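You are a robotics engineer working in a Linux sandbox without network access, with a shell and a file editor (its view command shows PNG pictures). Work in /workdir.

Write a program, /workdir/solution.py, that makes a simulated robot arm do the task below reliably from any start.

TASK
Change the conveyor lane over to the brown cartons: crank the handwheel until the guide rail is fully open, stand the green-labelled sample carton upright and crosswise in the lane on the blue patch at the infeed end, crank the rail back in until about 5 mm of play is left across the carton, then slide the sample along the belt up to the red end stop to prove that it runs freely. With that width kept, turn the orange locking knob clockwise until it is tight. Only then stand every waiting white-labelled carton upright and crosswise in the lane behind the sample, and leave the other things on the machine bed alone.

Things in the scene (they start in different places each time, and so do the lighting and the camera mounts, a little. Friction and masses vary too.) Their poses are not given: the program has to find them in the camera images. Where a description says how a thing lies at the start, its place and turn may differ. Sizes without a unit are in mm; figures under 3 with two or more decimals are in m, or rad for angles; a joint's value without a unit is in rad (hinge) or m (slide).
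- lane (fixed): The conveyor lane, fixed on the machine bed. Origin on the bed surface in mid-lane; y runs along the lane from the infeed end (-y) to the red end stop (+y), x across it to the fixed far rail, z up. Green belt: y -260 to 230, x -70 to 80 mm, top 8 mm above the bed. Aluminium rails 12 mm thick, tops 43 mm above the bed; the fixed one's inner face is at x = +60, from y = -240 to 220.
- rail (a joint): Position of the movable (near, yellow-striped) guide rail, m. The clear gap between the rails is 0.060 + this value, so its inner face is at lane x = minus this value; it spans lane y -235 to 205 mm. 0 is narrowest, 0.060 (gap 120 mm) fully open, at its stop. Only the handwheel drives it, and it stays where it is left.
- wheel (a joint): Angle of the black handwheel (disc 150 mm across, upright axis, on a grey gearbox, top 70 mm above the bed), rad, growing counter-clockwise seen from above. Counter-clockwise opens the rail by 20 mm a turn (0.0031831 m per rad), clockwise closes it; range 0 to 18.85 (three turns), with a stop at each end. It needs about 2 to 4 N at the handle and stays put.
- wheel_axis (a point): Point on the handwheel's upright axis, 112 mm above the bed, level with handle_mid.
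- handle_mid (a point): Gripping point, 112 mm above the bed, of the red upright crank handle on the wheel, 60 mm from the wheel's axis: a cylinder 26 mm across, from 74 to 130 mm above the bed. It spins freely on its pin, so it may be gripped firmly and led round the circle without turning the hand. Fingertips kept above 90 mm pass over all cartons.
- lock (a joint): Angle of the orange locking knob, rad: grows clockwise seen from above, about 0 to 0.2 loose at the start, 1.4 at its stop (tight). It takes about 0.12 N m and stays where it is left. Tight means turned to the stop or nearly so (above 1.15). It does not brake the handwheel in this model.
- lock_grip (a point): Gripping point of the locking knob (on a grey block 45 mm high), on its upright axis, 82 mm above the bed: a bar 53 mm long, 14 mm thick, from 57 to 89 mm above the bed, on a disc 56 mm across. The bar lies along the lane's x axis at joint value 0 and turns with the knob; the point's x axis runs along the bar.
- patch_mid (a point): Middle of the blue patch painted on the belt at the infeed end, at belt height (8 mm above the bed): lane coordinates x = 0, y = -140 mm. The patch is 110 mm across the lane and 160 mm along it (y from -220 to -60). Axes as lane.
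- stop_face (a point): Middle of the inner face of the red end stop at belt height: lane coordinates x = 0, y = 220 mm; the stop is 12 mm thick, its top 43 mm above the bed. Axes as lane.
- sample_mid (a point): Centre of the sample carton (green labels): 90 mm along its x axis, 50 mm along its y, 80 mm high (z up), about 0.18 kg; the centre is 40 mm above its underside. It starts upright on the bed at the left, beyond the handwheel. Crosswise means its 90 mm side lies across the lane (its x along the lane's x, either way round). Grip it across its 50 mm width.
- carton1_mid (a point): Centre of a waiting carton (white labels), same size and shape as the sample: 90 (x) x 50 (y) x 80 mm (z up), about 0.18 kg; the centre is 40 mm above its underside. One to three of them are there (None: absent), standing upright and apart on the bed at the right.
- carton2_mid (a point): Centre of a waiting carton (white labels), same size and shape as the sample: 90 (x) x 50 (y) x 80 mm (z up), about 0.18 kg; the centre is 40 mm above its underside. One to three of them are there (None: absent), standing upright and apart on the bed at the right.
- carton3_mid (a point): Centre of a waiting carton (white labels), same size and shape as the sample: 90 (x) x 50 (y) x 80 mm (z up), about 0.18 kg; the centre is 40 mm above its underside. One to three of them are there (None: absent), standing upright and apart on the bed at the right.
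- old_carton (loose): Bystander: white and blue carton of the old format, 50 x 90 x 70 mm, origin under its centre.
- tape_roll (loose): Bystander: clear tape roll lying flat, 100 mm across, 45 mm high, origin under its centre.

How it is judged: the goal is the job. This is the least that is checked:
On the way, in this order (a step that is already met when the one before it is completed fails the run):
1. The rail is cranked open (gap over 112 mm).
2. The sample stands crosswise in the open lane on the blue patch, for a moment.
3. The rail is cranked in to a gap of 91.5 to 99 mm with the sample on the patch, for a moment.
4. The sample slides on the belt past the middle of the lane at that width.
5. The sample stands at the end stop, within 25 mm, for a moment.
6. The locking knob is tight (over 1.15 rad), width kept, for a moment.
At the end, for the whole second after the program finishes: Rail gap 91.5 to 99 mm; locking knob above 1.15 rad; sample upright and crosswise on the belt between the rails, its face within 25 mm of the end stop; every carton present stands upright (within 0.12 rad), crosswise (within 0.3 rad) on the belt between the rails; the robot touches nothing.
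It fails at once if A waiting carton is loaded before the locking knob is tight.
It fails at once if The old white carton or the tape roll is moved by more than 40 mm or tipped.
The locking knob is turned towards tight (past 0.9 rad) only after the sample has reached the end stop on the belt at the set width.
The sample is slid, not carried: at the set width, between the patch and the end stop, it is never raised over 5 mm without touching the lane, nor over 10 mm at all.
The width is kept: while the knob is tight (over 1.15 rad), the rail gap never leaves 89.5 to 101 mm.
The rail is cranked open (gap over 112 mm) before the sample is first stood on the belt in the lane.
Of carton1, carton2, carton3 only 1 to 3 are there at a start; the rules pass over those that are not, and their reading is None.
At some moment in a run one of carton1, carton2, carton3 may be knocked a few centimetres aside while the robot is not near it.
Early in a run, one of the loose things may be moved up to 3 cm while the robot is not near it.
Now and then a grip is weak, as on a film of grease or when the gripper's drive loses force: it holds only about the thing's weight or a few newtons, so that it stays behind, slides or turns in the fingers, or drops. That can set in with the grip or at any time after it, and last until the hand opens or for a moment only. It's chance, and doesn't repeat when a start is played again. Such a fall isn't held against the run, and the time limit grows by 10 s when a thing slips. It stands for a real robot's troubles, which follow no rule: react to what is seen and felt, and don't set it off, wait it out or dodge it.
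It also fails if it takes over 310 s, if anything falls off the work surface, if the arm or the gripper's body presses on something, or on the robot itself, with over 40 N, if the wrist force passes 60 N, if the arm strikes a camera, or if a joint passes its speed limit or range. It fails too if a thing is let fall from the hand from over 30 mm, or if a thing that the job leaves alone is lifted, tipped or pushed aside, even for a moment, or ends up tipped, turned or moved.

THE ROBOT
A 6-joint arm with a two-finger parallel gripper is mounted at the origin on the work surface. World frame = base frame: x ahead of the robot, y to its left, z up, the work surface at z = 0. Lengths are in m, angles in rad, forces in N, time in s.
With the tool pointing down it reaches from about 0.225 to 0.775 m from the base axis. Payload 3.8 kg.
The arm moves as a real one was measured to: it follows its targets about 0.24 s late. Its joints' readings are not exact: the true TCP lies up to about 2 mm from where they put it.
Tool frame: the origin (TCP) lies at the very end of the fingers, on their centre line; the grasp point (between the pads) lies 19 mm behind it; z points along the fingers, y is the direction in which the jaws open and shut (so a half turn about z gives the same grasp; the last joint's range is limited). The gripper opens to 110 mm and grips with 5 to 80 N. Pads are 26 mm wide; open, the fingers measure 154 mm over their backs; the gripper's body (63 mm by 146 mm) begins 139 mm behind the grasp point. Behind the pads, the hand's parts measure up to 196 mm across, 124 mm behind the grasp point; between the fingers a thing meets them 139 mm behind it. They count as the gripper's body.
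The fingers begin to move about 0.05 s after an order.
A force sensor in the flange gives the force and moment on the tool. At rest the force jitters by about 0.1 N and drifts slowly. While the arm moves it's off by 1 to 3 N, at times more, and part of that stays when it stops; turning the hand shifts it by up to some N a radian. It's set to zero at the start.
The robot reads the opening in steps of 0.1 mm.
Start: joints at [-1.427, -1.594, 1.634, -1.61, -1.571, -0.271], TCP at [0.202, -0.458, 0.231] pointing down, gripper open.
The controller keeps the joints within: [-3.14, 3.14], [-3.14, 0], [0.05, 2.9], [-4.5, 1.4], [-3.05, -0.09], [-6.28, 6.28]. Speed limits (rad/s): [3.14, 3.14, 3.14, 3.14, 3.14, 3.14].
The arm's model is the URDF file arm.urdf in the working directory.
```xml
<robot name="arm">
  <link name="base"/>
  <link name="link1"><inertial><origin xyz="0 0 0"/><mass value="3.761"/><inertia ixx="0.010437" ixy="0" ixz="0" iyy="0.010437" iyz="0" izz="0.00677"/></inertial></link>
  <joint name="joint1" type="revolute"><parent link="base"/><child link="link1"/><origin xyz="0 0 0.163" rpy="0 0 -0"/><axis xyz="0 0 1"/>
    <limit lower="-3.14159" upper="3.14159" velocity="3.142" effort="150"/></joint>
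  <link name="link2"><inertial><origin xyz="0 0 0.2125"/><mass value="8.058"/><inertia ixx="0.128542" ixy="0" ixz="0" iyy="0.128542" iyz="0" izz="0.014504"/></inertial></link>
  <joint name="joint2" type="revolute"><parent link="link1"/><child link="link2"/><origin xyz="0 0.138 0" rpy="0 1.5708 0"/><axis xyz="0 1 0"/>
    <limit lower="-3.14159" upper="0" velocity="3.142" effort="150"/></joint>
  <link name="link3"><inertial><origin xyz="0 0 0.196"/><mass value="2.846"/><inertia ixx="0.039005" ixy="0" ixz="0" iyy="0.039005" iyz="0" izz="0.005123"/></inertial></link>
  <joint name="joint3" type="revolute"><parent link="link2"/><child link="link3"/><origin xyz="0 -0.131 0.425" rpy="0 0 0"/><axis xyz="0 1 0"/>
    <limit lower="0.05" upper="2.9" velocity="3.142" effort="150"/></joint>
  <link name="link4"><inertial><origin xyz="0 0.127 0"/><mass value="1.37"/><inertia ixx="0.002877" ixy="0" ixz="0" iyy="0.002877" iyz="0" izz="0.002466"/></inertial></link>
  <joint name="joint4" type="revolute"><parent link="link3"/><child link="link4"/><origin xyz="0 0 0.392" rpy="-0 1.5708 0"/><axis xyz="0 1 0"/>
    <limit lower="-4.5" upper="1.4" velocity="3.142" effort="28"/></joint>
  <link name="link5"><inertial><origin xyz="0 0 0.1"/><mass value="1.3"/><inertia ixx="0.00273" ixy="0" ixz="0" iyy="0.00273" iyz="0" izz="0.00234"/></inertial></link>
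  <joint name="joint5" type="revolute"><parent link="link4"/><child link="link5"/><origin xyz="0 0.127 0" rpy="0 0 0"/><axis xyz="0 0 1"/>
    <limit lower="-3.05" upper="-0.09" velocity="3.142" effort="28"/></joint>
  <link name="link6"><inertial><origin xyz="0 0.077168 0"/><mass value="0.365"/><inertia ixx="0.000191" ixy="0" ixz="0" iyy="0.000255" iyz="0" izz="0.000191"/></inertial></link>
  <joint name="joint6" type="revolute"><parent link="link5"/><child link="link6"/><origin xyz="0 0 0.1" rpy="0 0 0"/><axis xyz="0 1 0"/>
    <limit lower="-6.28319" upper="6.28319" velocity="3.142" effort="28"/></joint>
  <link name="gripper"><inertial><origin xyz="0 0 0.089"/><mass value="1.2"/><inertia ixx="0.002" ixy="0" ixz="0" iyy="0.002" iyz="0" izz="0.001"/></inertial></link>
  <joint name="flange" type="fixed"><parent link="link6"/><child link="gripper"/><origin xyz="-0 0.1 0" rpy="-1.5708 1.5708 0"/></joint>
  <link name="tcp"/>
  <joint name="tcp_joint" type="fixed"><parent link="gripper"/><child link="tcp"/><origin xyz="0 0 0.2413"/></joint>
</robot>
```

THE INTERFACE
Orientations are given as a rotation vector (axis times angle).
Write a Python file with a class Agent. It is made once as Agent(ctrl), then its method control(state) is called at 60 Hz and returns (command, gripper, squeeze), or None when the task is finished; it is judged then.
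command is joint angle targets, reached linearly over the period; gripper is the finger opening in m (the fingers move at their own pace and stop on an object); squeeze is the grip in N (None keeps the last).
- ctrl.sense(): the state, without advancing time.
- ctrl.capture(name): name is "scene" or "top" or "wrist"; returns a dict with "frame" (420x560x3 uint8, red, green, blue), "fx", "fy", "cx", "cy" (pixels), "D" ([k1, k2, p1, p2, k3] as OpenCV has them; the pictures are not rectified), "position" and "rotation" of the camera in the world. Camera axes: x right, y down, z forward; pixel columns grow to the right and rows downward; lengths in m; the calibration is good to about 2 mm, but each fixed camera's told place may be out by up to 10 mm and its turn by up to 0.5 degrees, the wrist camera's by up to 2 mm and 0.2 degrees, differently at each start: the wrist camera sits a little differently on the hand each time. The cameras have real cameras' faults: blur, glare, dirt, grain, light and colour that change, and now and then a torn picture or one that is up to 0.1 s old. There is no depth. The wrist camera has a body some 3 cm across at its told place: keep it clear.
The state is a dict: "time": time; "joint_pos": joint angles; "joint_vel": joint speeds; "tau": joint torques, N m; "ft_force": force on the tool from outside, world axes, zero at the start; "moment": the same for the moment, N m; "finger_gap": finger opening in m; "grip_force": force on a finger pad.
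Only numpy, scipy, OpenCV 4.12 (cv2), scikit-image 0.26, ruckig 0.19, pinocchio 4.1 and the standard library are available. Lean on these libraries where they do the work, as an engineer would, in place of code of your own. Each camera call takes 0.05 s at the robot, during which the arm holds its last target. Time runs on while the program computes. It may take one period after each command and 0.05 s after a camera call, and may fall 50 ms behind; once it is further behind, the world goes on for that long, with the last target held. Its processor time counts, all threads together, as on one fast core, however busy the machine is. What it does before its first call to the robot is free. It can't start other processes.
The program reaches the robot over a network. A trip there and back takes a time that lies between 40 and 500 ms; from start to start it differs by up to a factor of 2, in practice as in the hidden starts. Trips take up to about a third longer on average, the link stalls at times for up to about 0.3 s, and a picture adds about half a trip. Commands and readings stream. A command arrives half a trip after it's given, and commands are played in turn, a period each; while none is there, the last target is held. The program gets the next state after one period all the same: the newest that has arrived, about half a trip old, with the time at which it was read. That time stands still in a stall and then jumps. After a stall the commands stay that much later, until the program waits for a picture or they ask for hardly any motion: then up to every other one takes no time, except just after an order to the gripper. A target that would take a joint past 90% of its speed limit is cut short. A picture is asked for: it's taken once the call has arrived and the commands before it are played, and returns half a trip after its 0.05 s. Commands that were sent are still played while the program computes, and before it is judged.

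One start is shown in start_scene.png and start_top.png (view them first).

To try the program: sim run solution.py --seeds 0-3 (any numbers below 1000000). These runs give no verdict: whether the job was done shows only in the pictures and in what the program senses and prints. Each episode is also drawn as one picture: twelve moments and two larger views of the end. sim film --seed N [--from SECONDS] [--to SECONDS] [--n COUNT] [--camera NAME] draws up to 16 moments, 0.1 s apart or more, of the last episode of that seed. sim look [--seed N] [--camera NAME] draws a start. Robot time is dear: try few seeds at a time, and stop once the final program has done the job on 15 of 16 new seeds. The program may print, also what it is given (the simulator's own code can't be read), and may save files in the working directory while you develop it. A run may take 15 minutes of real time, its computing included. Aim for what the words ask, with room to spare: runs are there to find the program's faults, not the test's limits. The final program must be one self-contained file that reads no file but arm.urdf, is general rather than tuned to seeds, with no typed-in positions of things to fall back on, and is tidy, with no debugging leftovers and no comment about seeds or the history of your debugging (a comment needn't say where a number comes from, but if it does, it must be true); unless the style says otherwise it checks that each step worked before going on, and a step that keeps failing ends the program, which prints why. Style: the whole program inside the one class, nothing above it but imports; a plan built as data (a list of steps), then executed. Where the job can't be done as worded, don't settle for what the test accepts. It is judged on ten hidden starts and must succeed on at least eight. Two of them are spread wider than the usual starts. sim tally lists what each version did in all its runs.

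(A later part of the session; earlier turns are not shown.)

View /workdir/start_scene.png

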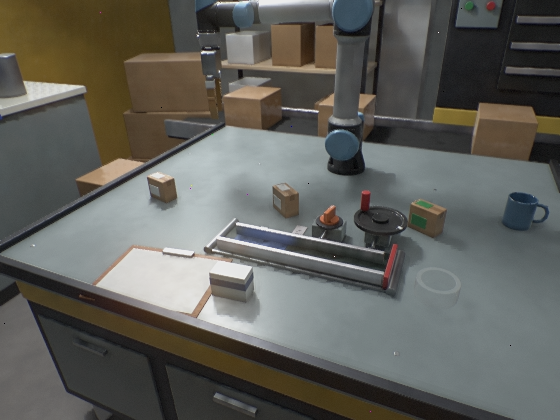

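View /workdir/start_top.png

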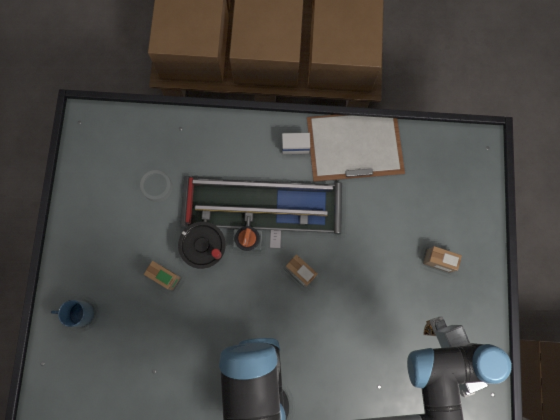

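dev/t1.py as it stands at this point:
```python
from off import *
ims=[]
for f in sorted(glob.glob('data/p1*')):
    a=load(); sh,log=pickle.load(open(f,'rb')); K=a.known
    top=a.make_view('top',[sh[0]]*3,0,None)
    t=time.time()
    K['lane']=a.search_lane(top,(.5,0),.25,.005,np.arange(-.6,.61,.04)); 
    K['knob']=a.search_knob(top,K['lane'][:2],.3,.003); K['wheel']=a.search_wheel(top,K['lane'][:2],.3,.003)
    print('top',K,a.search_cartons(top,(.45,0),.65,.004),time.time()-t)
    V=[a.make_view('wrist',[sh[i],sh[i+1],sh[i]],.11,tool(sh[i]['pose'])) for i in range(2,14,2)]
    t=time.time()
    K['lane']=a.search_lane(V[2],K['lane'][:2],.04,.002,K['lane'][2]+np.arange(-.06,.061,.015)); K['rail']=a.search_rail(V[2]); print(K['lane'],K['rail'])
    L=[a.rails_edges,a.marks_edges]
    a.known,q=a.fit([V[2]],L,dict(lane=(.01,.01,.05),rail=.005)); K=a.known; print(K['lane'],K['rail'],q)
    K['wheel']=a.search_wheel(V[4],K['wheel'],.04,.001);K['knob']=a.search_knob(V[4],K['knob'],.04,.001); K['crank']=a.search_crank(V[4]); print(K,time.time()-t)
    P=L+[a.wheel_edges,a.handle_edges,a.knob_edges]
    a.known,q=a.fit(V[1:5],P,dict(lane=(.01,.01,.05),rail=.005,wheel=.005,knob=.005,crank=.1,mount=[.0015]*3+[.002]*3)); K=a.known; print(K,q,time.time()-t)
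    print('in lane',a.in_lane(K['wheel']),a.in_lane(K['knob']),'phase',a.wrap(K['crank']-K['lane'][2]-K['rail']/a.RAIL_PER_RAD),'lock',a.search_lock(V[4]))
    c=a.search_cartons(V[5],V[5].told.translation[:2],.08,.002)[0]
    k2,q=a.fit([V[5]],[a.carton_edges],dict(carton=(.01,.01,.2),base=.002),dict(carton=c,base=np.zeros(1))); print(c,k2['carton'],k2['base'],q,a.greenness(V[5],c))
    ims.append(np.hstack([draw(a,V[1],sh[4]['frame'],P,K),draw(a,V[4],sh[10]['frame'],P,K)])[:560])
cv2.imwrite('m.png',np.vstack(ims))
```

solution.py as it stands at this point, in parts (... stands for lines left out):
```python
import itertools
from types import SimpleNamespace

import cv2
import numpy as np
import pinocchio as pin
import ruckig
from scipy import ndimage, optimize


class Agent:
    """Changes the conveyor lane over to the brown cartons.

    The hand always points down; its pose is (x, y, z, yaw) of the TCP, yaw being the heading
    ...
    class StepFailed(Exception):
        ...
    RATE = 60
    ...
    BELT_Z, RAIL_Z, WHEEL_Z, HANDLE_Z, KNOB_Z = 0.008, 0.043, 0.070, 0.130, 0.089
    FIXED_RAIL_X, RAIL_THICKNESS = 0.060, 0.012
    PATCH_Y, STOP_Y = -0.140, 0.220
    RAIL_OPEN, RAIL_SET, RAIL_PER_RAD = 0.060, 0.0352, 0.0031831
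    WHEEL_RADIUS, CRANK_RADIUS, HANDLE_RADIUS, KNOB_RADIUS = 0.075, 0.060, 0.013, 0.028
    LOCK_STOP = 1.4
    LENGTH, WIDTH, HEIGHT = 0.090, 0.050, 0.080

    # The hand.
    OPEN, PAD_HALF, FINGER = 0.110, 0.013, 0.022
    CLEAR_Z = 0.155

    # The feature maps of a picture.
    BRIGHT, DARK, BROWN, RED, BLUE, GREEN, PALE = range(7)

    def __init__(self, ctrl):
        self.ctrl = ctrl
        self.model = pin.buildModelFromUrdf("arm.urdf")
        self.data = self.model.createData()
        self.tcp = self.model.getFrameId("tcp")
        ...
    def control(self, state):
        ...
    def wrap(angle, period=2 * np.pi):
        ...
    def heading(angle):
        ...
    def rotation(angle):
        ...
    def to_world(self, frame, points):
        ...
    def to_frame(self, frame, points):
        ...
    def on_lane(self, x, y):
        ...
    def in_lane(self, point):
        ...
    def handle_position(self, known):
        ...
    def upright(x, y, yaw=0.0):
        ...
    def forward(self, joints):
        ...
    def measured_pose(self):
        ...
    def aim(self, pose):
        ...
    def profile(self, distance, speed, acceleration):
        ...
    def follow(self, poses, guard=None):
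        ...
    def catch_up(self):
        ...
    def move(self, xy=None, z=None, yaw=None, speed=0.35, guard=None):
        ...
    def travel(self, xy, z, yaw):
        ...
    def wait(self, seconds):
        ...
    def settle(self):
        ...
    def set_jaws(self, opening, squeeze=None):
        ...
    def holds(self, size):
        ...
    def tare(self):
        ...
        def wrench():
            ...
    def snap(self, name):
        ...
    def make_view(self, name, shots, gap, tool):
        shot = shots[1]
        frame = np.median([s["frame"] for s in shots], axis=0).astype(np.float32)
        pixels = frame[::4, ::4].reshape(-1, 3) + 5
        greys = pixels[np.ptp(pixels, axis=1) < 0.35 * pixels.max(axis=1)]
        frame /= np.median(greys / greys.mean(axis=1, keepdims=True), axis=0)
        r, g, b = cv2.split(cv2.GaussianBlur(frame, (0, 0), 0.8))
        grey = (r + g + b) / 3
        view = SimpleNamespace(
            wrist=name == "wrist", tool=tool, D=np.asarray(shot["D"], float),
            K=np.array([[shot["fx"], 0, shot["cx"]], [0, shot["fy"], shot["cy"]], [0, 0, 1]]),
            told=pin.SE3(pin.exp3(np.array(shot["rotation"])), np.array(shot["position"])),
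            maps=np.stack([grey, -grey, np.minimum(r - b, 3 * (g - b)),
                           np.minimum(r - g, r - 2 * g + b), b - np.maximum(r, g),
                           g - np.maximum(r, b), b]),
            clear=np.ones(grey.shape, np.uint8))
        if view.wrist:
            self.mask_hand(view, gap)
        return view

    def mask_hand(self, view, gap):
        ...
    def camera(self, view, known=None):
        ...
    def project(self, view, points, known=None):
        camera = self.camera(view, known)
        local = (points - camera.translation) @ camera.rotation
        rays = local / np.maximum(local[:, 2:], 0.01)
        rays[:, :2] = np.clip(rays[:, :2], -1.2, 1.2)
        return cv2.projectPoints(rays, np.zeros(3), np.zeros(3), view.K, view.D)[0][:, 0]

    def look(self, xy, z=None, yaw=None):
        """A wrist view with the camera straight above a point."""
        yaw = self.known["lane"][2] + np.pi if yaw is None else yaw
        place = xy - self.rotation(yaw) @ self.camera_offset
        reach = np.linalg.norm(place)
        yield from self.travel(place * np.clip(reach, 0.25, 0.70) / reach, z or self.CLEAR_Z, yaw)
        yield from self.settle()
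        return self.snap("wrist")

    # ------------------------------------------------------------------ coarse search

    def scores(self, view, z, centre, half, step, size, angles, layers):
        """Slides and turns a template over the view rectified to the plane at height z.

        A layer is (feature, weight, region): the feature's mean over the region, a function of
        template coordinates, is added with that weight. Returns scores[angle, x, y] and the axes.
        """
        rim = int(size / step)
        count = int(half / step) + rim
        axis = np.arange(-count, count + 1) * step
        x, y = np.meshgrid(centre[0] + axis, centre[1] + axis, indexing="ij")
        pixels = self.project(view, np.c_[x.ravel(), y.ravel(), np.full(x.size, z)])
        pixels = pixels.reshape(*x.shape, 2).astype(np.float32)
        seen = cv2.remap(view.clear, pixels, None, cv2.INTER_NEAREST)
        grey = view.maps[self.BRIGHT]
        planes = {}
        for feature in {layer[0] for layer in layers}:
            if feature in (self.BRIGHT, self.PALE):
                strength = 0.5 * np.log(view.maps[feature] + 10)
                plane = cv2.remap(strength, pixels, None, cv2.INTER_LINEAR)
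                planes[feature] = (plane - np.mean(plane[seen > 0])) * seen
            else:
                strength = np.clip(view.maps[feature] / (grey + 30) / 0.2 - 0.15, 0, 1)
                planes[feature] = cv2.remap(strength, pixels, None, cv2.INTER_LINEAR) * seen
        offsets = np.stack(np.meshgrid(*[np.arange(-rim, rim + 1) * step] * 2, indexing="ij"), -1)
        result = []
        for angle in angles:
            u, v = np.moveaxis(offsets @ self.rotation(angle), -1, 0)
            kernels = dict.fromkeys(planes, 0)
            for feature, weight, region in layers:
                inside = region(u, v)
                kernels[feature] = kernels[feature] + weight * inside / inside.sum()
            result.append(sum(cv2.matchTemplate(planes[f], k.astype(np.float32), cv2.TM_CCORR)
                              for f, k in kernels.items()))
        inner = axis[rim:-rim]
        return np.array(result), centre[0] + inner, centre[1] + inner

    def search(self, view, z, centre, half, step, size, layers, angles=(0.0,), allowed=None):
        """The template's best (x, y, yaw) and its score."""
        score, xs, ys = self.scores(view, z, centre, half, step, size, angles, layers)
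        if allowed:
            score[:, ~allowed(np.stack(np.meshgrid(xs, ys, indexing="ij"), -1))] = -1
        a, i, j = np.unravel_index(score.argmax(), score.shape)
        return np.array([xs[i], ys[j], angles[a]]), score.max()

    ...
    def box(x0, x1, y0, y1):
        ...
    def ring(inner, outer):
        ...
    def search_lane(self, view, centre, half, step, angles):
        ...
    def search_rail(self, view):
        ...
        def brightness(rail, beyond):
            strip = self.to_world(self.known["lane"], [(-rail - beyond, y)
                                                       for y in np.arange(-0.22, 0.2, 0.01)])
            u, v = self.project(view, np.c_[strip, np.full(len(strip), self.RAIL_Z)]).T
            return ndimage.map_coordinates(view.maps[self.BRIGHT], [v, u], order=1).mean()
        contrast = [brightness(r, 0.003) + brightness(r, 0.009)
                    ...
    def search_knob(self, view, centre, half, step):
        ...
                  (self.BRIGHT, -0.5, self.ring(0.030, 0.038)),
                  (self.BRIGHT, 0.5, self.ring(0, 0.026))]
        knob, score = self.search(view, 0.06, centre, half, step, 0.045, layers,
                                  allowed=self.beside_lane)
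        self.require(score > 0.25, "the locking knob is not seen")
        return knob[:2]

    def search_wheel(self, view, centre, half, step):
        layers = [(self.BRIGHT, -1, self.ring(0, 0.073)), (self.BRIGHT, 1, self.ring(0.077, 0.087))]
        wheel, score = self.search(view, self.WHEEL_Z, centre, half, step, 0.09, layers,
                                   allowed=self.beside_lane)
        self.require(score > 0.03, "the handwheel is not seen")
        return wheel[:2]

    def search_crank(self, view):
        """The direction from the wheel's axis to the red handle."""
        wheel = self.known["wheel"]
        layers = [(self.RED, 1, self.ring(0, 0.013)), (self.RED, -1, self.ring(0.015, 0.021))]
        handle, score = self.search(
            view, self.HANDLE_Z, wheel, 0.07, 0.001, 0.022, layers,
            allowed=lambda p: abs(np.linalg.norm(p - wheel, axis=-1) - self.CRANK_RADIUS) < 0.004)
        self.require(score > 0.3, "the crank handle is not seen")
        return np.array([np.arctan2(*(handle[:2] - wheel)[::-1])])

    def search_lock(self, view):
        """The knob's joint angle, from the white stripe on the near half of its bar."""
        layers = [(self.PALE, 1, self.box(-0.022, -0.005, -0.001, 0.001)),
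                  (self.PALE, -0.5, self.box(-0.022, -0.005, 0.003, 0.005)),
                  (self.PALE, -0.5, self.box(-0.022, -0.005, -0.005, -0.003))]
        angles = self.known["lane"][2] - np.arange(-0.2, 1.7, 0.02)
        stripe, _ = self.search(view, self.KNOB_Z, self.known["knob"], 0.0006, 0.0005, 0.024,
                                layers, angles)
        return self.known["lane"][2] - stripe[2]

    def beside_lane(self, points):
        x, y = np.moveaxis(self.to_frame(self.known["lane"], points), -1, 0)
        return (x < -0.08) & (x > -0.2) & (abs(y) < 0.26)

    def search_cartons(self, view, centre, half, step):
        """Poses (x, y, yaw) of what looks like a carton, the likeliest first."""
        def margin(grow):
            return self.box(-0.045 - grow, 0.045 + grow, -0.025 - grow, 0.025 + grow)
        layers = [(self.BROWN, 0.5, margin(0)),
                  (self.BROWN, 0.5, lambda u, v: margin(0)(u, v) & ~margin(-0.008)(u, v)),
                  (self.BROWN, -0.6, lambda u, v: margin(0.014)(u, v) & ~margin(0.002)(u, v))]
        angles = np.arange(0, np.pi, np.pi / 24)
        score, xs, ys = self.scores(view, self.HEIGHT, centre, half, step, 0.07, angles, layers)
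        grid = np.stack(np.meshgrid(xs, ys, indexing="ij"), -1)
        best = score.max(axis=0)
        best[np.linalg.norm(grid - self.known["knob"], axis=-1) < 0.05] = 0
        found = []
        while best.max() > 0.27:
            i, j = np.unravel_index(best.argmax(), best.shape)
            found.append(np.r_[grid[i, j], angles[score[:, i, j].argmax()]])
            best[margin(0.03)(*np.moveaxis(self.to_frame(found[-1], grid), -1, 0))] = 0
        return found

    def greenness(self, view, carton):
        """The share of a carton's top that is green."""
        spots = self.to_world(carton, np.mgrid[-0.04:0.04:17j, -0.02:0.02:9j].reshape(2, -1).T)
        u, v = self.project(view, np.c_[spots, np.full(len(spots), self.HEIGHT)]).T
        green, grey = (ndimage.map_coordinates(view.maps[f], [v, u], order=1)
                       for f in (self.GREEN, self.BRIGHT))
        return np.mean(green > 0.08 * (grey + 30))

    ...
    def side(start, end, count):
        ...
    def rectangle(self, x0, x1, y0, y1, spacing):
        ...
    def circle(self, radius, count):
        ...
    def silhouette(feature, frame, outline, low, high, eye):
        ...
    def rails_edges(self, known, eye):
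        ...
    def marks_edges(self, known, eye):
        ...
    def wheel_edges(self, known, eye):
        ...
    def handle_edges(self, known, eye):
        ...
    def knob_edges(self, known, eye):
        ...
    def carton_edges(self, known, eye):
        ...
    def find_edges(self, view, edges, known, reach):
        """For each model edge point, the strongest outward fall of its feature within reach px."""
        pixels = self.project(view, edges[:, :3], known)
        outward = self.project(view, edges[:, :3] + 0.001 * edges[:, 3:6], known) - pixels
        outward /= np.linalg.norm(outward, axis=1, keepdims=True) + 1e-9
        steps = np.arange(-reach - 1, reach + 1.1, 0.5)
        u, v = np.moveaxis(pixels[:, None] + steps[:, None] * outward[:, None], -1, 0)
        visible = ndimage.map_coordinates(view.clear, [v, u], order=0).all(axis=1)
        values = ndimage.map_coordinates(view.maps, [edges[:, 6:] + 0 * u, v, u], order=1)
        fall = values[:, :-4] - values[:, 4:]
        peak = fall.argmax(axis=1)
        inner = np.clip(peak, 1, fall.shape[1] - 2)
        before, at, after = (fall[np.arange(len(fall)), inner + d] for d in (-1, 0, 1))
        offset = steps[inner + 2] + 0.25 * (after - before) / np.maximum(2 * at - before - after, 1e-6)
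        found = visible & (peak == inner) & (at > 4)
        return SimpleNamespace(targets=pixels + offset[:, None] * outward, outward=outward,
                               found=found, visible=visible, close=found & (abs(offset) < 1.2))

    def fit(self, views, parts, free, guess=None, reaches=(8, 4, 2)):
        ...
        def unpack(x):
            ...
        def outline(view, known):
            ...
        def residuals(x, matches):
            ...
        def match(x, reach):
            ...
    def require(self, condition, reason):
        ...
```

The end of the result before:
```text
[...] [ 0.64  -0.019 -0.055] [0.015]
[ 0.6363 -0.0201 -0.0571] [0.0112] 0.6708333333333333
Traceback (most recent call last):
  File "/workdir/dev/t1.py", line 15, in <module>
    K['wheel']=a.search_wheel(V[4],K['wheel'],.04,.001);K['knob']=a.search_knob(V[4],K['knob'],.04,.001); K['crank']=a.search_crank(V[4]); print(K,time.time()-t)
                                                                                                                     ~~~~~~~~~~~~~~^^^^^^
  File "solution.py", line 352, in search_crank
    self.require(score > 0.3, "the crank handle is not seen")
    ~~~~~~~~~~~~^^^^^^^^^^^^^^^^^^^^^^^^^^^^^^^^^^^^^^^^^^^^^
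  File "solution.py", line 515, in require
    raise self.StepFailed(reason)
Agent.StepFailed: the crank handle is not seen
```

```bash
cd /workdir; python - <<'E'
s=open('solution.py').read()
a=s.index('    def search_wheel'); b=s.index('    def search_lock')
s=s[:a]+'''    def search_crank(self, view, centre, half, step):
        """The wheel's axis and the direction from it to the red handle."""
        layers = [(self.RED, 1, self.ring(0, 0.013)), (self.RED, -1, self.ring(0.015, 0.021))]
        handle, score = self.search(view, self.HANDLE_Z, centre, half, step, 0.022, layers,
                                    allowed=self.beside_lane)
        self.require(score > 0.25, "the crank handle is not seen")
        arms = np.vstack([self.circle(self.CRANK_RADIUS + slack, 180)[:, :2]
                          for slack in (-2 * step, -step, 0, step, 2 * step)])

        def shade(radius):
            spots = (handle[:2] - arms[:, None] + self.circle(radius, 48)[:, :2]).reshape(-1, 2)
            grey = self.sample(view, self.BRIGHT, spots, self.WHEEL_Z)
            return np.log(grey + 10).reshape(len(arms), -1)

        rim = shade(self.WHEEL_RADIUS + step + 0.001) - shade(self.WHEEL_RADIUS - step - 0.001)
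        arm = arms[np.clip(rim, -0.1, 0.2).mean(axis=1).argmax()]
        return {"wheel": handle[:2] - arm, "crank": np.arctan2(arm[1:], arm[:1])}

'''+s[b:]
s=s.replace('''    def look(self,''','''    def sample(self, view, feature, spots, z):
        u, v = self.project(view, np.c_[spots, np.full(len(spots), z)]).T
        return ndimage.map_coordinates(view.maps[feature], [v, u], order=1, mode="nearest")

    def look(self,''')
s=s.replace('''            u, v = self.project(view, np.c_[strip, np.full(len(strip), self.RAIL_Z)]).T
            return ndimage.map_coordinates(view.maps[self.BRIGHT], [v, u], order=1).mean()
''','''            return self.sample(view, self.BRIGHT, strip, self.RAIL_Z).mean()
''')
s=s.replace('''        u, v = self.project(view, np.c_[spots, np.full(len(spots), self.HEIGHT)]).T
        green, grey = (ndimage.map_coordinates(view.maps[f], [v, u], order=1)
                       for f in (self.GREEN, self.BRIGHT))
''','''        green, grey = (self.sample(view, f, spots, self.HEIGHT) for f in (self.GREEN, self.BRIGHT))
''')
s=s.replace("(x < -0.08) & (x > -0.2) & (abs(y) < 0.26)","(x < -0.08) & (x > -0.25) & (abs(y) < 0.27)")
s=s.replace('''        best[np.linalg.norm(grid - self.known["knob"], axis=-1) < 0.05] = 0
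''','''        best[np.linalg.norm(grid - self.known["knob"], axis=-1) < 0.05] = 0
        best[np.linalg.norm(grid, axis=-1) > 0.775] = 0
''')
open('solution.py','w').write(s)
s=open('dev/t1.py').read()
s=s.replace("K['wheel']=a.search_wheel(top,K['lane'][:2],.3,.003)","K.update(a.search_crank(top,K['lane'][:2],.35,.003))")
s=s.replace("K['wheel']=a.search_wheel(V[4],K['wheel'],.04,.001);","K.update(a.search_crank(V[4],K['wheel'],.1,.001));").replace(" K['crank']=a.search_crank(V[4]);","")
open('dev/t1.py','w').write(s)
E
python dev/t1.py
```

View /workdir/m.png

```text
top {'mount': array([0., 0., 0., 0., 0., 0.]), 'shift': array([0., 0.]), 'lane': array([ 0.62,  0.05, -0.08]), 'knob': array([0.503, 0.089]), 'wheel': array([0.4856, 0.2257]), 'crank': array([-2.2689])} [array([ 0.418 , -0.216 ,  1.5708]), array([0.474 , 0.4   , 2.4871]), array([ 0.566 , -0.436 ,  0.5236]), array([ 0.738 , -0.148 ,  1.7017])] 0.3172585964202881
[ 0.612  0.048 -0.05 ] [0.018]
[ 0.6082  0.049  -0.0634] [0.0128] 0.625
{'mount': array([0., 0., 0., 0., 0., 0.]), 'shift': array([0., 0.]), 'lane': array([ 0.6082,  0.049 , -0.0634]), 'knob': array([0.497, 0.086]), 'wheel': array([0.4839, 0.2194]), 'crank': array([-2.3387]), 'rail': array([0.0128])} 0.28487634658813477
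{'mount': array([ 0.    , -0.    ,  0.0026,  0.0046,  0.0018, -0.0038]), 'shift': array([0., 0.]), 'lane': array([ 0.6094,  0.0496, -0.0584]), 'knob': array([0.4963, 0.0857]), 'wheel': array([0.4859, 0.2196]), 'crank': array([-2.3857]), 'rail': array([0.0127])} 0.5351351351351351 1.0469064712524414
in lane [-0.1332  0.1625] [-0.1151  0.0294] phase [-0.0413] lock 0.17999999999999977
[0.472  0.4003 2.3562] [0.4693 0.4009 2.3886] [-0.0017] 0.8529411764705882 0.35294117647058826
top {'mount': array([0., 0., 0., 0., 0., 0.]), 'shift': array([0., 0.]), 'lane': array([0.59, 0.03, 0.  ]), 'knob': array([0.473, 0.06 ]), 'wheel': array([0.4304, 0.1933]), 'crank': array([0.9774])} [array([0.534 , 0.392 , 1.8326]), array([ 0.594 , -0.392 ,  1.1781]), array([ 0.734 , -0.156 ,  1.7017])] 0.3284621238708496
[0.59  0.042 0.015] [0.007]
[0.5869 0.0384 0.0042] [0.0033] 0.8416666666666667
{'mount': array([0., 0., 0., 0., 0., 0.]), 'shift': array([0., 0.]), 'lane': array([0.5869, 0.0384, 0.0042]), 'knob': array([0.471, 0.068]), 'wheel': array([0.4396, 0.2057]), 'crank': array([1.0123]), 'rail': array([0.0033])} 0.2359926700592041
{'mount': array([ 0.0001,  0.0001,  0.0015,  0.0057, -0.0001, -0.0061]), 'shift': array([0., 0.]), 'lane': array([0.5891, 0.0389, 0.0119]), 'knob': array([0.4728, 0.0676]), 'wheel': array([0.4408, 0.2071]), 'crank': array([1.]), 'rail': array([0.0033])} 0.6461100569259962 0.9437477588653564
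in lane [-0.1463  0.1699] [-0.1159  0.03  ] phase [-0.0497] lock 0.07999999999999985
[0.5373 0.4002 1.8326] [0.5385 0.401  1.8376] [-0.0011] 1.0 0.35294117647058826
top {'mount': array([0., 0., 0., 0., 0., 0.]), 'shift': array([0., 0.]), 'lane': array([0.605, 0.045, 0.04 ]), 'knob': array([0.488, 0.069]), 'wheel': array([0.461 , 0.2038]), 'crank': array([2.0944])} [array([ 0.442 , -0.196 ,  1.7017]), array([ 0.374 , -0.364 ,  2.8798]), array([ 0.498, -0.456,  2.618]), array([0.534 , 0.352 , 1.4399]), array([ 0.718 , -0.132 ,  1.7017]), array([ 0.73  , -0.208 ,  1.7017]), array([ 0.258 , -0.496 ,  1.4399])] 0.30310678482055664
[0.617 0.035 0.055] [0.009]
[0.6159 0.0299 0.055 ] [0.0066] 0.7791666666666667
{'mount': array([0., 0., 0., 0., 0., 0.]), 'shift': array([0., 0.]), 'lane': array([0.6159, 0.0299, 0.055 ]), 'knob': array([0.5  , 0.054]), 'wheel': array([0.4737, 0.1857]), 'crank': array([2.1293]), 'rail': array([0.0066])} 0.23241519927978516
{'mount': array([ 0.0002,  0.0001,  0.0011,  0.0064, -0.0008, -0.0013]), 'shift': array([0., 0.]), 'lane': array([0.6185, 0.03  , 0.0568]), 'knob': array([0.5009, 0.0542]), 'wheel': array([0.475, 0.189]), 'crank': array([2.163]), 'rail': array([0.0063])} 0.5682261208576999 0.9449529647827148
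in lane [-0.1342  0.1669] [-0.1161  0.0308] phase [0.1288] lock 0.03999999999999987
[0.5502 0.3405 1.5708] [0.5496 0.3411 1.545 ] [-0.0016] 0.9852941176470589 0.35294117647058826
top {'mount': array([0., 0., 0., 0., 0., 0.]), 'shift': array([0., 0.]), 'lane': array([ 0.65 , -0.015, -0.04 ]), 'knob': array([0.533, 0.021]), 'wheel': array([0.5183, 0.2103]), 'crank': array([-0.1047])} [array([0.526 , 0.316 , 0.1309]), array([ 0.378 , -0.244 ,  0.1309]), array([ 0.466 , -0.328 ,  3.0107]), array([ 0.598 , -0.364 ,  2.7489]), array([ 0.742 , -0.148 ,  1.7017])] 0.28331756591796875
[ 0.64  -0.019 -0.055] [0.015]
[ 0.6363 -0.0201 -0.0571] [0.0112] 0.6708333333333333
{'mount': array([0., 0., 0., 0., 0., 0.]), 'shift': array([0., 0.]), 'lane': array([ 0.6363, -0.0201, -0.0571]), 'knob': array([0.524, 0.017]), 'wheel': array([0.4991, 0.1442]), 'crank': array([2.9322]), 'rail': array([0.0112])} 0.2390766143798828
{'mount': array([ 0.0001, -0.0002,  0.0029,  0.0031,  0.002 , -0.0075]), 'shift': array([0., 0.]), 'lane': array([ 0.6371, -0.019 , -0.0495]), 'knob': array([0.5235, 0.0164]), 'wheel': array([0.499 , 0.1453]), 'crank': array([2.9744]), 'rail': array([0.0109])} 0.5249745158002038 1.096118450164795
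in lane [-0.1461  0.1572] [-0.1153  0.0297] phase [-0.4019] lock 0.13999999999999985
[0.5173 0.3129 0.1309] [0.5151 0.3126 0.1235] [-0.0045] 1.0 0.29411764705882354
```

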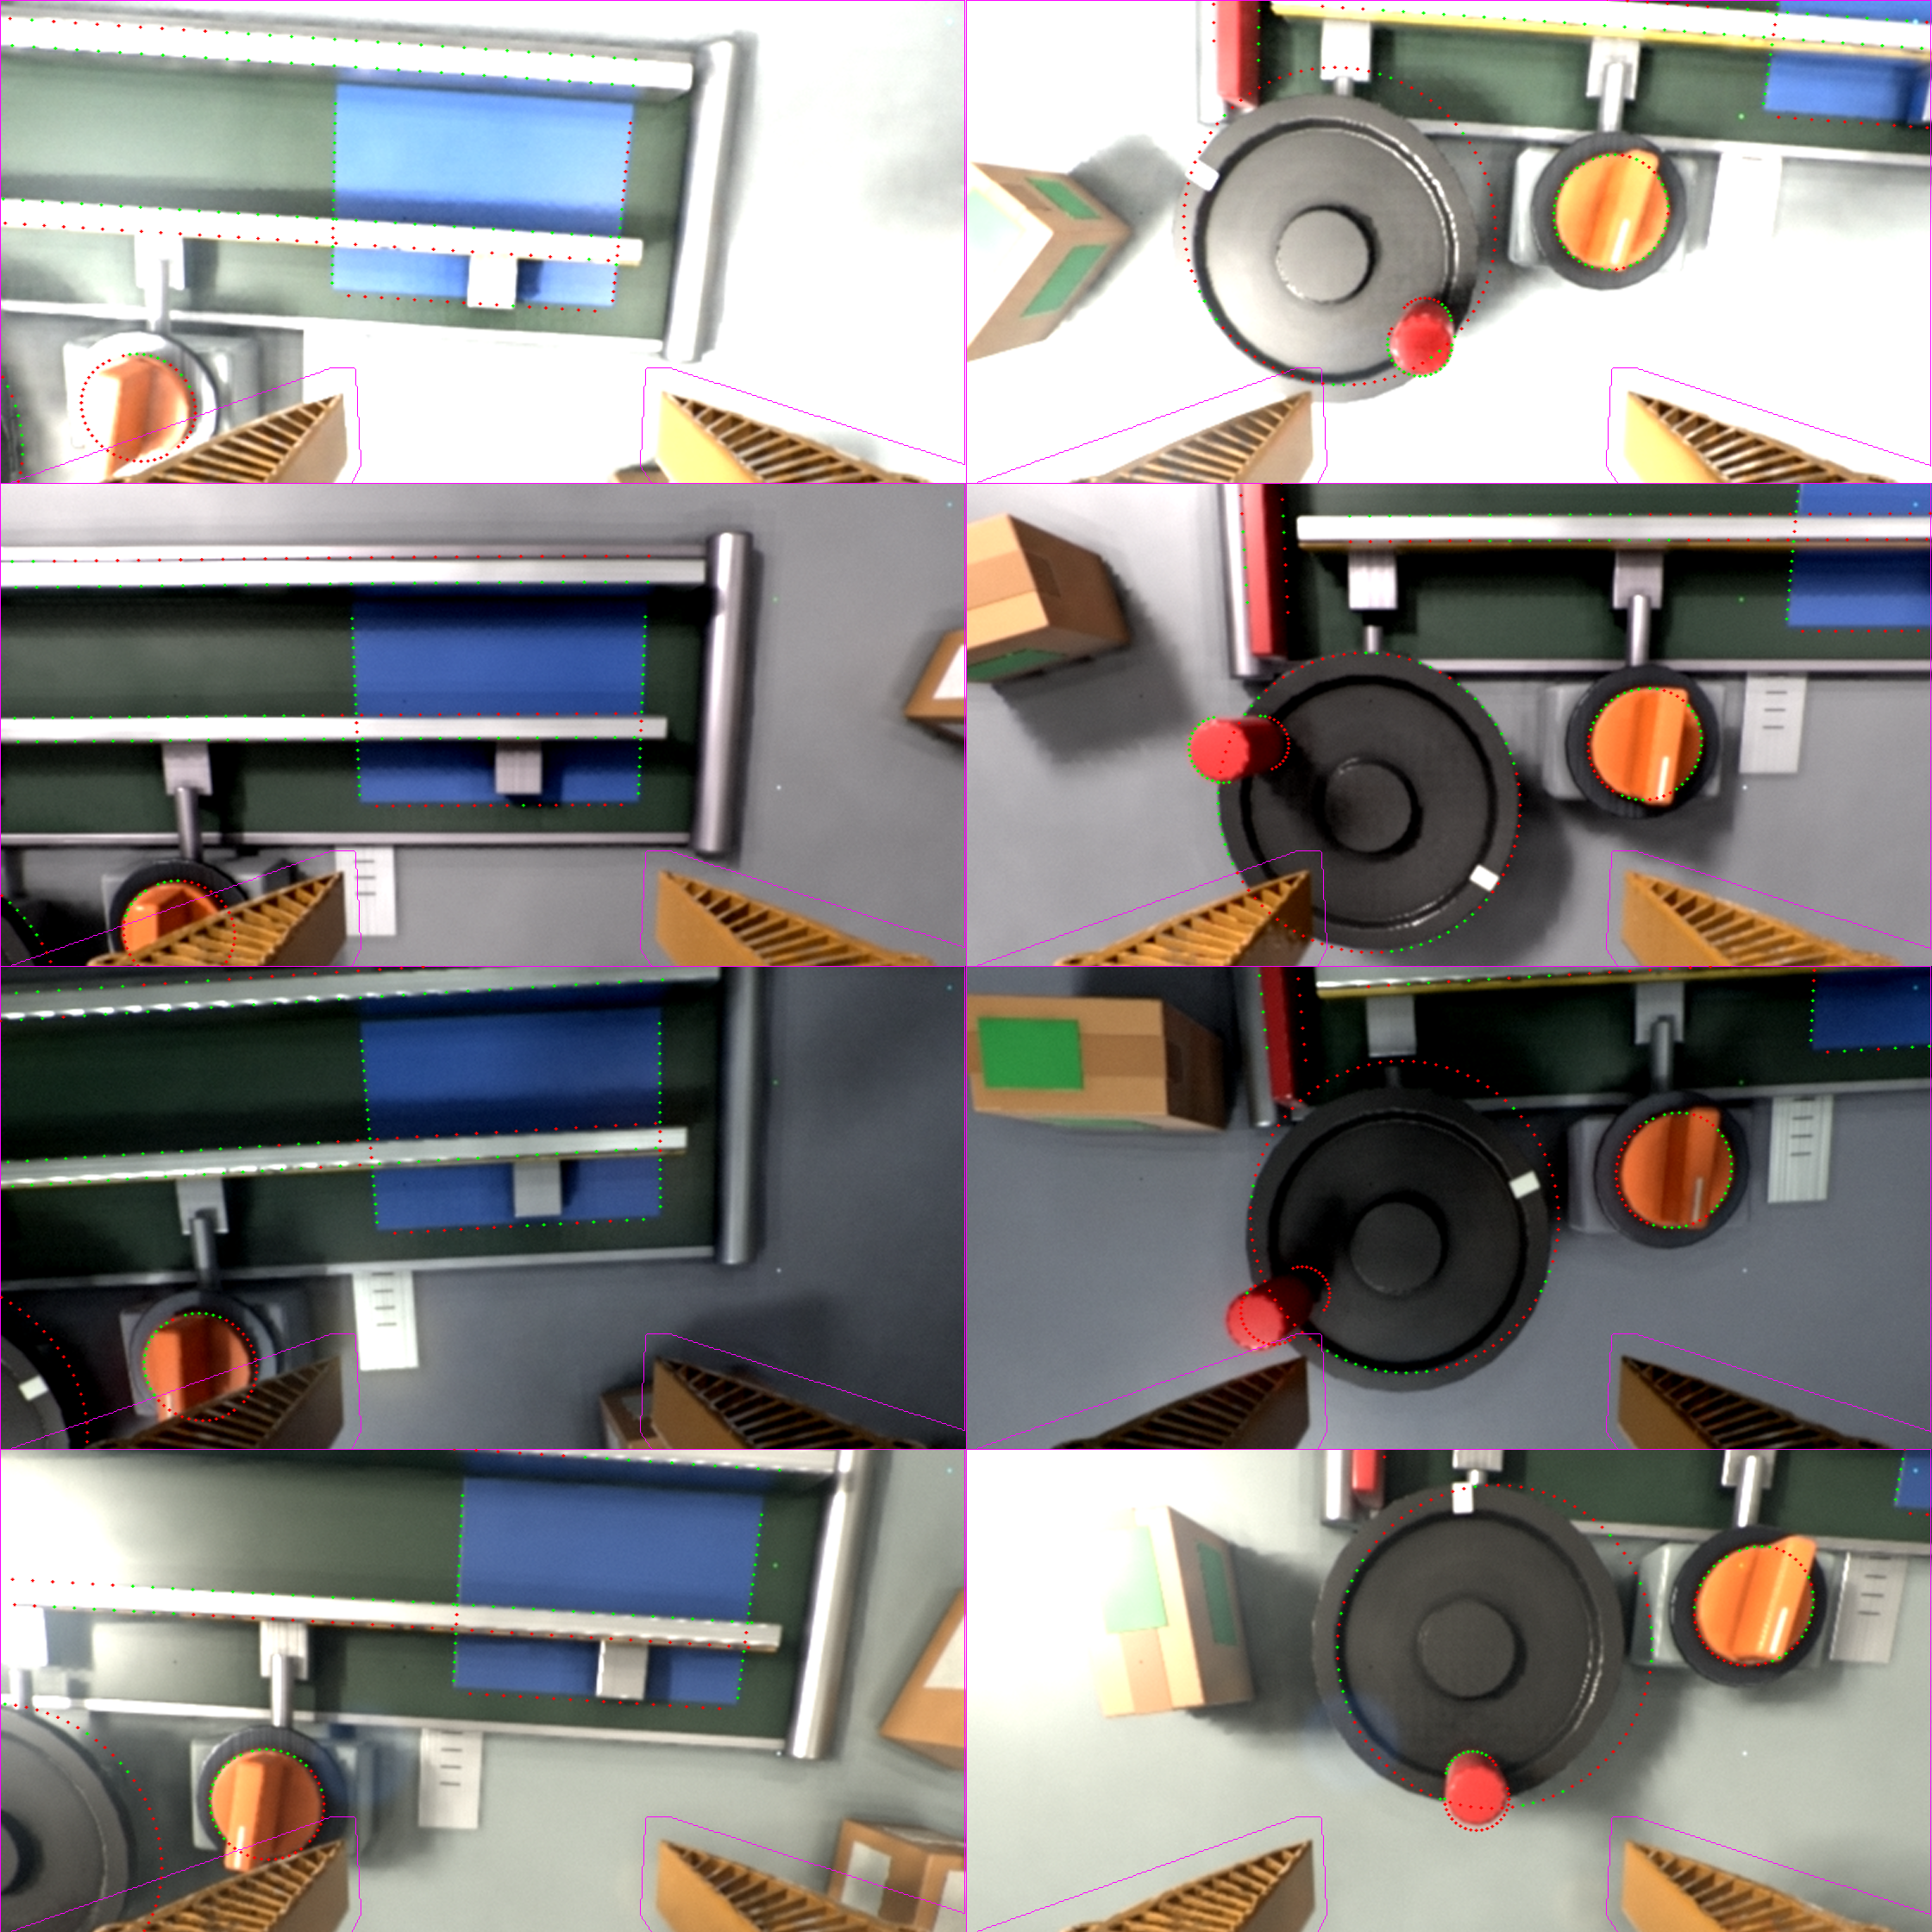

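```bash
cd /workdir; python - <<'E'
s=open('solution.py').read()
a=s.index('    def search_crank'); b=s.index('    def search_lock')
s=s[:a]+'''    def search_wheel(self, view, centre, half, step):
        """The wheel's axis: the point that the edges of its hub, groove and rim run round."""
        rim = int(0.08 / step)
        grid, pixels, seen = self.rectify(view, self.WHEEL_Z, centre, int(half / step) + rim, step)
        shade = np.log(cv2.remap(view.maps[self.BRIGHT], pixels, None, cv2.INTER_LINEAR) + 10)
        slope = ndimage.sobel(shade, 0) + 1j * ndimage.sobel(shade, 1)
        direction = seen * slope ** 2 / (abs(slope) ** 2 + 0.2 ** 2)
        u, v = np.mgrid[-rim:rim + 1, -rim:rim + 1] * step
        band = self.ring(0.018, 0.027)(u, v) | self.ring(0.06, 0.077)(u, v)
        radial = band * np.exp(-2j * np.arctan2(v, u)) / band.sum()
        score = signal.fftconvolve(direction, radial, mode="same").real * self.beside_lane(grid)
        self.require(score.max() > 0.08, "the handwheel is not seen")
        return grid[np.unravel_index(score.argmax(), score.shape)]

    def search_crank(self, view):
        """The direction from the wheel's axis to the red handle."""
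        wheel = self.known["wheel"]
        layers = [(self.RED, 1, self.ring(0, 0.013)), (self.RED, -1, self.ring(0.015, 0.021))]
        handle, score = self.search(
            view, self.HANDLE_Z, wheel, 0.07, 0.001, 0.022, layers,
            allowed=lambda p: abs(np.linalg.norm(p - wheel, axis=-1) - self.CRANK_RADIUS) < 0.003)
        self.require(score > 0.3, "the crank handle is not seen")
        return np.array([np.arctan2(*(handle[:2] - wheel)[::-1])])

'''+s[b:]
a=s.index('        count = int(half / step) + rim'); b=s.index('        grey = view.maps[self.BRIGHT]\n        planes')
s=s[:a]+'''        grid, pixels, seen = self.rectify(view, z, centre, int(half / step) + rim, step)
'''+s[b:]
s=s.replace('''        inner = axis[rim:-rim]
        return np.array(result), centre[0] + inner, centre[1] + inner
''','''        return np.array(result), grid[rim:-rim, rim:-rim]
''')
s=s.replace('''    def scores(self''','''    def rectify(self, view, z, centre, count, step):
        """A square grid on the plane at height z, its pixels and which of them are in sight."""
        grid = centre + step * np.moveaxis(np.mgrid[-count:count + 1, -count:count + 1], 0, -1)
        points = np.c_[grid.reshape(-1, 2), np.full(grid.size // 2, z)]
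        pixels = self.project(view, points).reshape(grid.shape).astype(np.float32)
        return grid, pixels, cv2.remap(view.clear, pixels, None, cv2.INTER_NEAREST)

    def scores(self''')
s=s.replace("scores[angle, x, y] and the axes","scores[angle, x, y] and the grid")
s=s.replace('''score, xs, ys = self.scores(view, z''','''score, grid = self.scores(view, z''').replace('allowed(np.stack(np.meshgrid(xs, ys, indexing="ij"), -1))','allowed(grid)').replace("np.array([xs[i], ys[j], angles[a]])","np.r_[grid[i, j], angles[a]]")
s=s.replace('''score, xs, ys = self.scores(view, self.HEIGHT''','''score, grid = self.scores(view, self.HEIGHT''').replace('''        grid = np.stack(np.meshgrid(xs, ys, indexing="ij"), -1)
''','')
s=s.replace("ndimage, optimize","ndimage, optimize, signal")
s=s.replace('''        fall = values[:, :-4] - values[:, 4:]
''','''        fall = values[:, :-4] - values[:, 4:]
        fall = np.where(edges[:, 6:] == self.CONTRAST, abs(fall), fall)
''').replace("BRIGHT, DARK,","BRIGHT, CONTRAST,").replace("self.DARK","self.CONTRAST").replace("[grey, -grey,","[grey, grey,")
s=s.replace('''        rays = local / np.maximum(local[:, 2:], 0.01)
        rays[:, :2] = np.clip(rays[:, :2], -1.2, 1.2)
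        return cv2.projectPoints(rays, np.zeros(3), np.zeros(3), view.K, view.D)[0][:, 0]
''','''        rays = local / np.maximum(local[:, 2:], 0.01)
        rays[:, :2] = np.clip(rays[:, :2], -1.2, 1.2)
        return cv2.projectPoints(rays, np.zeros(3), np.zeros(3), view.K, view.D)[0][:, 0]
''')
open('solution.py','w').write(s)
s=open('dev/t1.py').read()
s=s.replace("K.update(a.search_crank(top,K['lane'][:2],.35,.003))","K['wheel']=a.search_wheel(top,K['lane'][:2],.3,.003)")
s=s.replace("K.update(a.search_crank(V[4],K['wheel'],.1,.001));","K['wheel']=a.search_wheel(V[4],K['wheel'],.02,.001);K['crank']=a.search_crank(V[4]);")
s=s.replace("    c=a.search_c","""    for v in V[1:5]:
        out=[]
        e=a.rails_edges(K,a.camera(v).translation); e=np.vstack([e,a.marks_edges(K,a.camera(v).translation),a.wheel_edges(K,a.camera(v).translation),a.handle_edges(K,a.camera(v).translation),a.knob_edges(K,a.camera(v).translation)])
        m=a.find_edges(v,e,K,4); off=((m.targets-a.project(v,e[:,:3]))*m.outward).sum(1)
        for i,j in zip(*(lambda c:(c[:-1],c[1:]))(np.cumsum([0,40,40,40,40,20,20,16,12,12,90,36,48]))):
            o=off[i:j][m.found[i:j]]; out.append('%5.1f/%.1f'%(np.median(o),np.median(abs(o-np.median(o)))) if len(o)>3 else '    -    ')
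        print(' '.join(out))
    c=a.search_c""")
s=s.replace("print('top',K,","print('\\ntop',K['wheel'],").replace("print(K,time.time()-t)","print(K['wheel'])")
open('dev/t1.py','w').write(s)
E
echo " farIn farOut nearOut nearIn p-220 p-60 px-55 stopIn stopOut wheel handle knob"; python dev/t1.py
```

```text
 farIn farOut nearOut nearIn p-220 p-60 px-55 stopIn stopOut wheel handle knob

top [0.479 0.233] [array([ 0.418 , -0.216 ,  1.5708]), array([0.474 , 0.4   , 2.4871]), array([ 0.566 , -0.436 ,  0.5236]), array([ 0.738 , -0.148 ,  1.7017])] 0.32175207138061523
[ 0.612  0.048 -0.05 ] [0.018]
[ 0.6082  0.049  -0.0634] [0.0128] 0.625
[0.474 0.223]
{'mount': array([ 0.0003, -0.    ,  0.001 ,  0.0048, -0.001 , -0.0046]), 'shift': array([0., 0.]), 'lane': array([ 0.6102,  0.0507, -0.0589]), 'knob': array([0.4965, 0.0862]), 'wheel': array([0.4758, 0.2286]), 'rail': array([0.013]), 'crank': array([-2.1649])} 0.5640326975476839 0.9880104064941406
in lane [-0.1447  0.1697] [-0.1156  0.0287] phase [0.0982] lock 0.1599999999999998
  0.4/0.2   0.7/0.5   2.3/0.1   0.0/0.1   2.3/0.2   0.3/0.3  -1.5/0.3     -         -      -1.2/0.4     -      -2.2/0.9
  0.7/0.2   0.2/0.1   1.9/0.2   0.3/0.1   1.6/0.3   0.7/0.3  -0.7/0.2  -1.2/0.2  -1.4/0.4  -2.9/0.7     -       1.1/1.5
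  0.4/0.2   0.7/0.1   2.5/0.2   0.0/0.1     -       0.2/0.4  -0.9/0.1  -0.2/0.1  -1.8/0.1  -1.1/0.9  -2.0/0.6   0.9/0.8
    -         -      -0.4/0.3  -0.6/0.1     -      -1.0/0.1  -2.8/0.1  -0.2/0.1     -      -0.2/0.9  -0.6/0.6   0.7/0.6
[0.472  0.4023 2.3562] [0.4698 0.4015 2.3893] [0.0001] 0.8529411764705882 0.3464052287581699

top [0.434 0.195] [array([0.534 , 0.392 , 1.8326]), array([ 0.594 , -0.392 ,  1.1781]), array([ 0.734 , -0.156 ,  1.7017])] 0.2914750576019287
[0.59  0.042 0.015] [0.007]
[0.5869 0.0384 0.0042] [0.0033] 0.8416666666666667
[0.439 0.208]
{'mount': array([ 0.    ,  0.0002,  0.0017,  0.0058, -0.0004, -0.0058]), 'shift': array([0., 0.]), 'lane': array([0.5889, 0.0391, 0.0117]), 'knob': array([0.4727, 0.0678]), 'wheel': array([0.4417, 0.2082]), 'rail': array([0.0032]), 'crank': array([1.035])} 0.667296786389414 1.0222349166870117
in lane [-0.1452  0.1709] [-0.1159  0.03  ] phase [0.0064] lock 0.07999999999999985
 -0.1/0.2  -2.0/0.6  -0.2/0.2  -1.2/1.0   0.7/0.1   0.0/0.1  -1.6/0.1     -         -      -0.3/0.3     -       0.1/0.8
  0.0/0.1  -1.0/0.5  -0.1/0.2  -1.2/0.6   0.2/0.1   0.3/0.1  -1.3/0.2  -2.1/0.3  -0.3/0.1  -0.3/0.7  -1.4/0.7  -0.2/0.3
 -0.3/0.1  -1.6/0.6  -0.2/0.1  -1.5/0.6     -       0.3/0.1  -1.7/0.0  -1.4/0.2  -0.2/0.2  -0.4/0.5     -      -0.2/0.2
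    -         -      -1.1/0.1  -1.4/0.4     -      -0.2/0.1  -2.1/0.1  -1.3/0.2   0.4/0.4  -0.5/0.7  -1.3/1.3  -0.3/0.8
[0.5373 0.4002 1.8326] [0.5384 0.4012 1.8371] [-0.0013] 1.0 0.35294117647058826

top [0.449 0.207] [array([ 0.442 , -0.196 ,  1.7017]), array([ 0.374 , -0.364 ,  2.8798]), array([ 0.498, -0.456,  2.618]), array([0.534 , 0.352 , 1.4399]), array([ 0.718 , -0.132 ,  1.7017]), array([ 0.73  , -0.208 ,  1.7017]), array([ 0.258 , -0.496 ,  1.4399])] 0.2837250232696533
[0.617 0.035 0.055] [0.009]
[0.6159 0.0299 0.055 ] [0.0066] 0.7791666666666667
[0.462 0.192]
{'mount': array([ 0.0002,  0.0002,  0.0003,  0.0046, -0.0021, -0.0045]), 'shift': array([0., 0.]), 'lane': array([0.618 , 0.031 , 0.0592]), 'knob': array([0.5003, 0.0549]), 'wheel': array([0.4636, 0.1932]), 'rail': array([0.0066]), 'crank': array([2.0258])} 0.6551724137931034 0.978764533996582
in lane [-0.1445  0.171 ] [-0.1161  0.0308] phase [-0.1153] lock 0.03999999999999987
  0.3/0.4  -1.2/0.3  -0.2/0.2  -1.3/1.0   0.9/0.3   0.3/0.2  -1.0/0.4     -         -         -         -       0.2/0.5
  0.0/0.1  -1.3/0.7  -0.1/0.3  -0.8/0.8   0.5/0.3   0.3/0.2  -0.4/0.3  -3.3/0.3   0.4/0.1  -0.2/2.0     -      -0.3/0.1
 -0.9/0.4  -1.3/0.7  -1.4/0.3  -1.2/0.8     -      -0.1/0.3  -1.1/0.2  -2.0/0.3  -0.0/0.2  -0.3/0.3  -0.5/0.5  -0.2/0.6
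    -         -      -2.2/0.1     -         -      -0.5/0.2  -1.5/0.2     -      -0.0/0.0  -0.3/0.3  -1.6/0.3  -0.6/1.6
[0.5502 0.3425 1.5708] [0.5493 0.3416 1.5478] [-0.0009] 0.9852941176470589 0.3464052287581699

top [0.503 0.156] [array([0.526 , 0.316 , 0.1309]), array([ 0.378 , -0.244 ,  0.1309]), array([ 0.466 , -0.328 ,  3.0107]), array([ 0.598 , -0.364 ,  2.7489]), array([ 0.742 , -0.148 ,  1.7017])] 0.2566831111907959
[ 0.64  -0.019 -0.055] [0.015]
[ 0.6363 -0.0201 -0.0571] [0.0112] 0.6708333333333333
[0.498 0.157]
{'mount': array([ 0.0004,  0.0002,  0.0001,  0.0035, -0.0034, -0.0092]), 'shift': array([0., 0.]), 'lane': array([ 0.6383, -0.0175, -0.0495]), 'knob': array([0.5236, 0.0187]), 'wheel': array([0.501 , 0.1597]), 'rail': array([0.0113]), 'crank': array([-3.0736])} 0.6141975308641975 0.9755544662475586
in lane [-0.1458  0.1701] [-0.1164  0.0305] phase [-0.2993] lock 0.07999999999999985
 -0.2/0.1     -      -1.5/0.4  -0.5/0.1   0.7/0.1   0.1/0.1  -2.0/0.1     -         -      -1.5/0.2     -       0.1/0.5
  0.0/0.1  -1.6/0.2  -0.8/0.2  -0.2/0.1   0.1/0.1   0.4/0.1  -1.6/0.1  -1.9/0.3  -2.5/1.0  -0.2/0.6     -      -0.2/0.3
    -         -      -1.8/0.2  -0.1/0.2     -       0.1/0.1     -         -       0.7/0.5  -0.6/0.3  -1.8/0.9  -0.9/1.0
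    -         -         -         -         -      -0.2/0.1     -         -         -      -0.3/0.4  -1.3/1.1  -0.9/2.1
[0.5173 0.3149 0.1309] [0.5155 0.314  0.1241] [-0.0016] 1.0 0.3464052287581699
```

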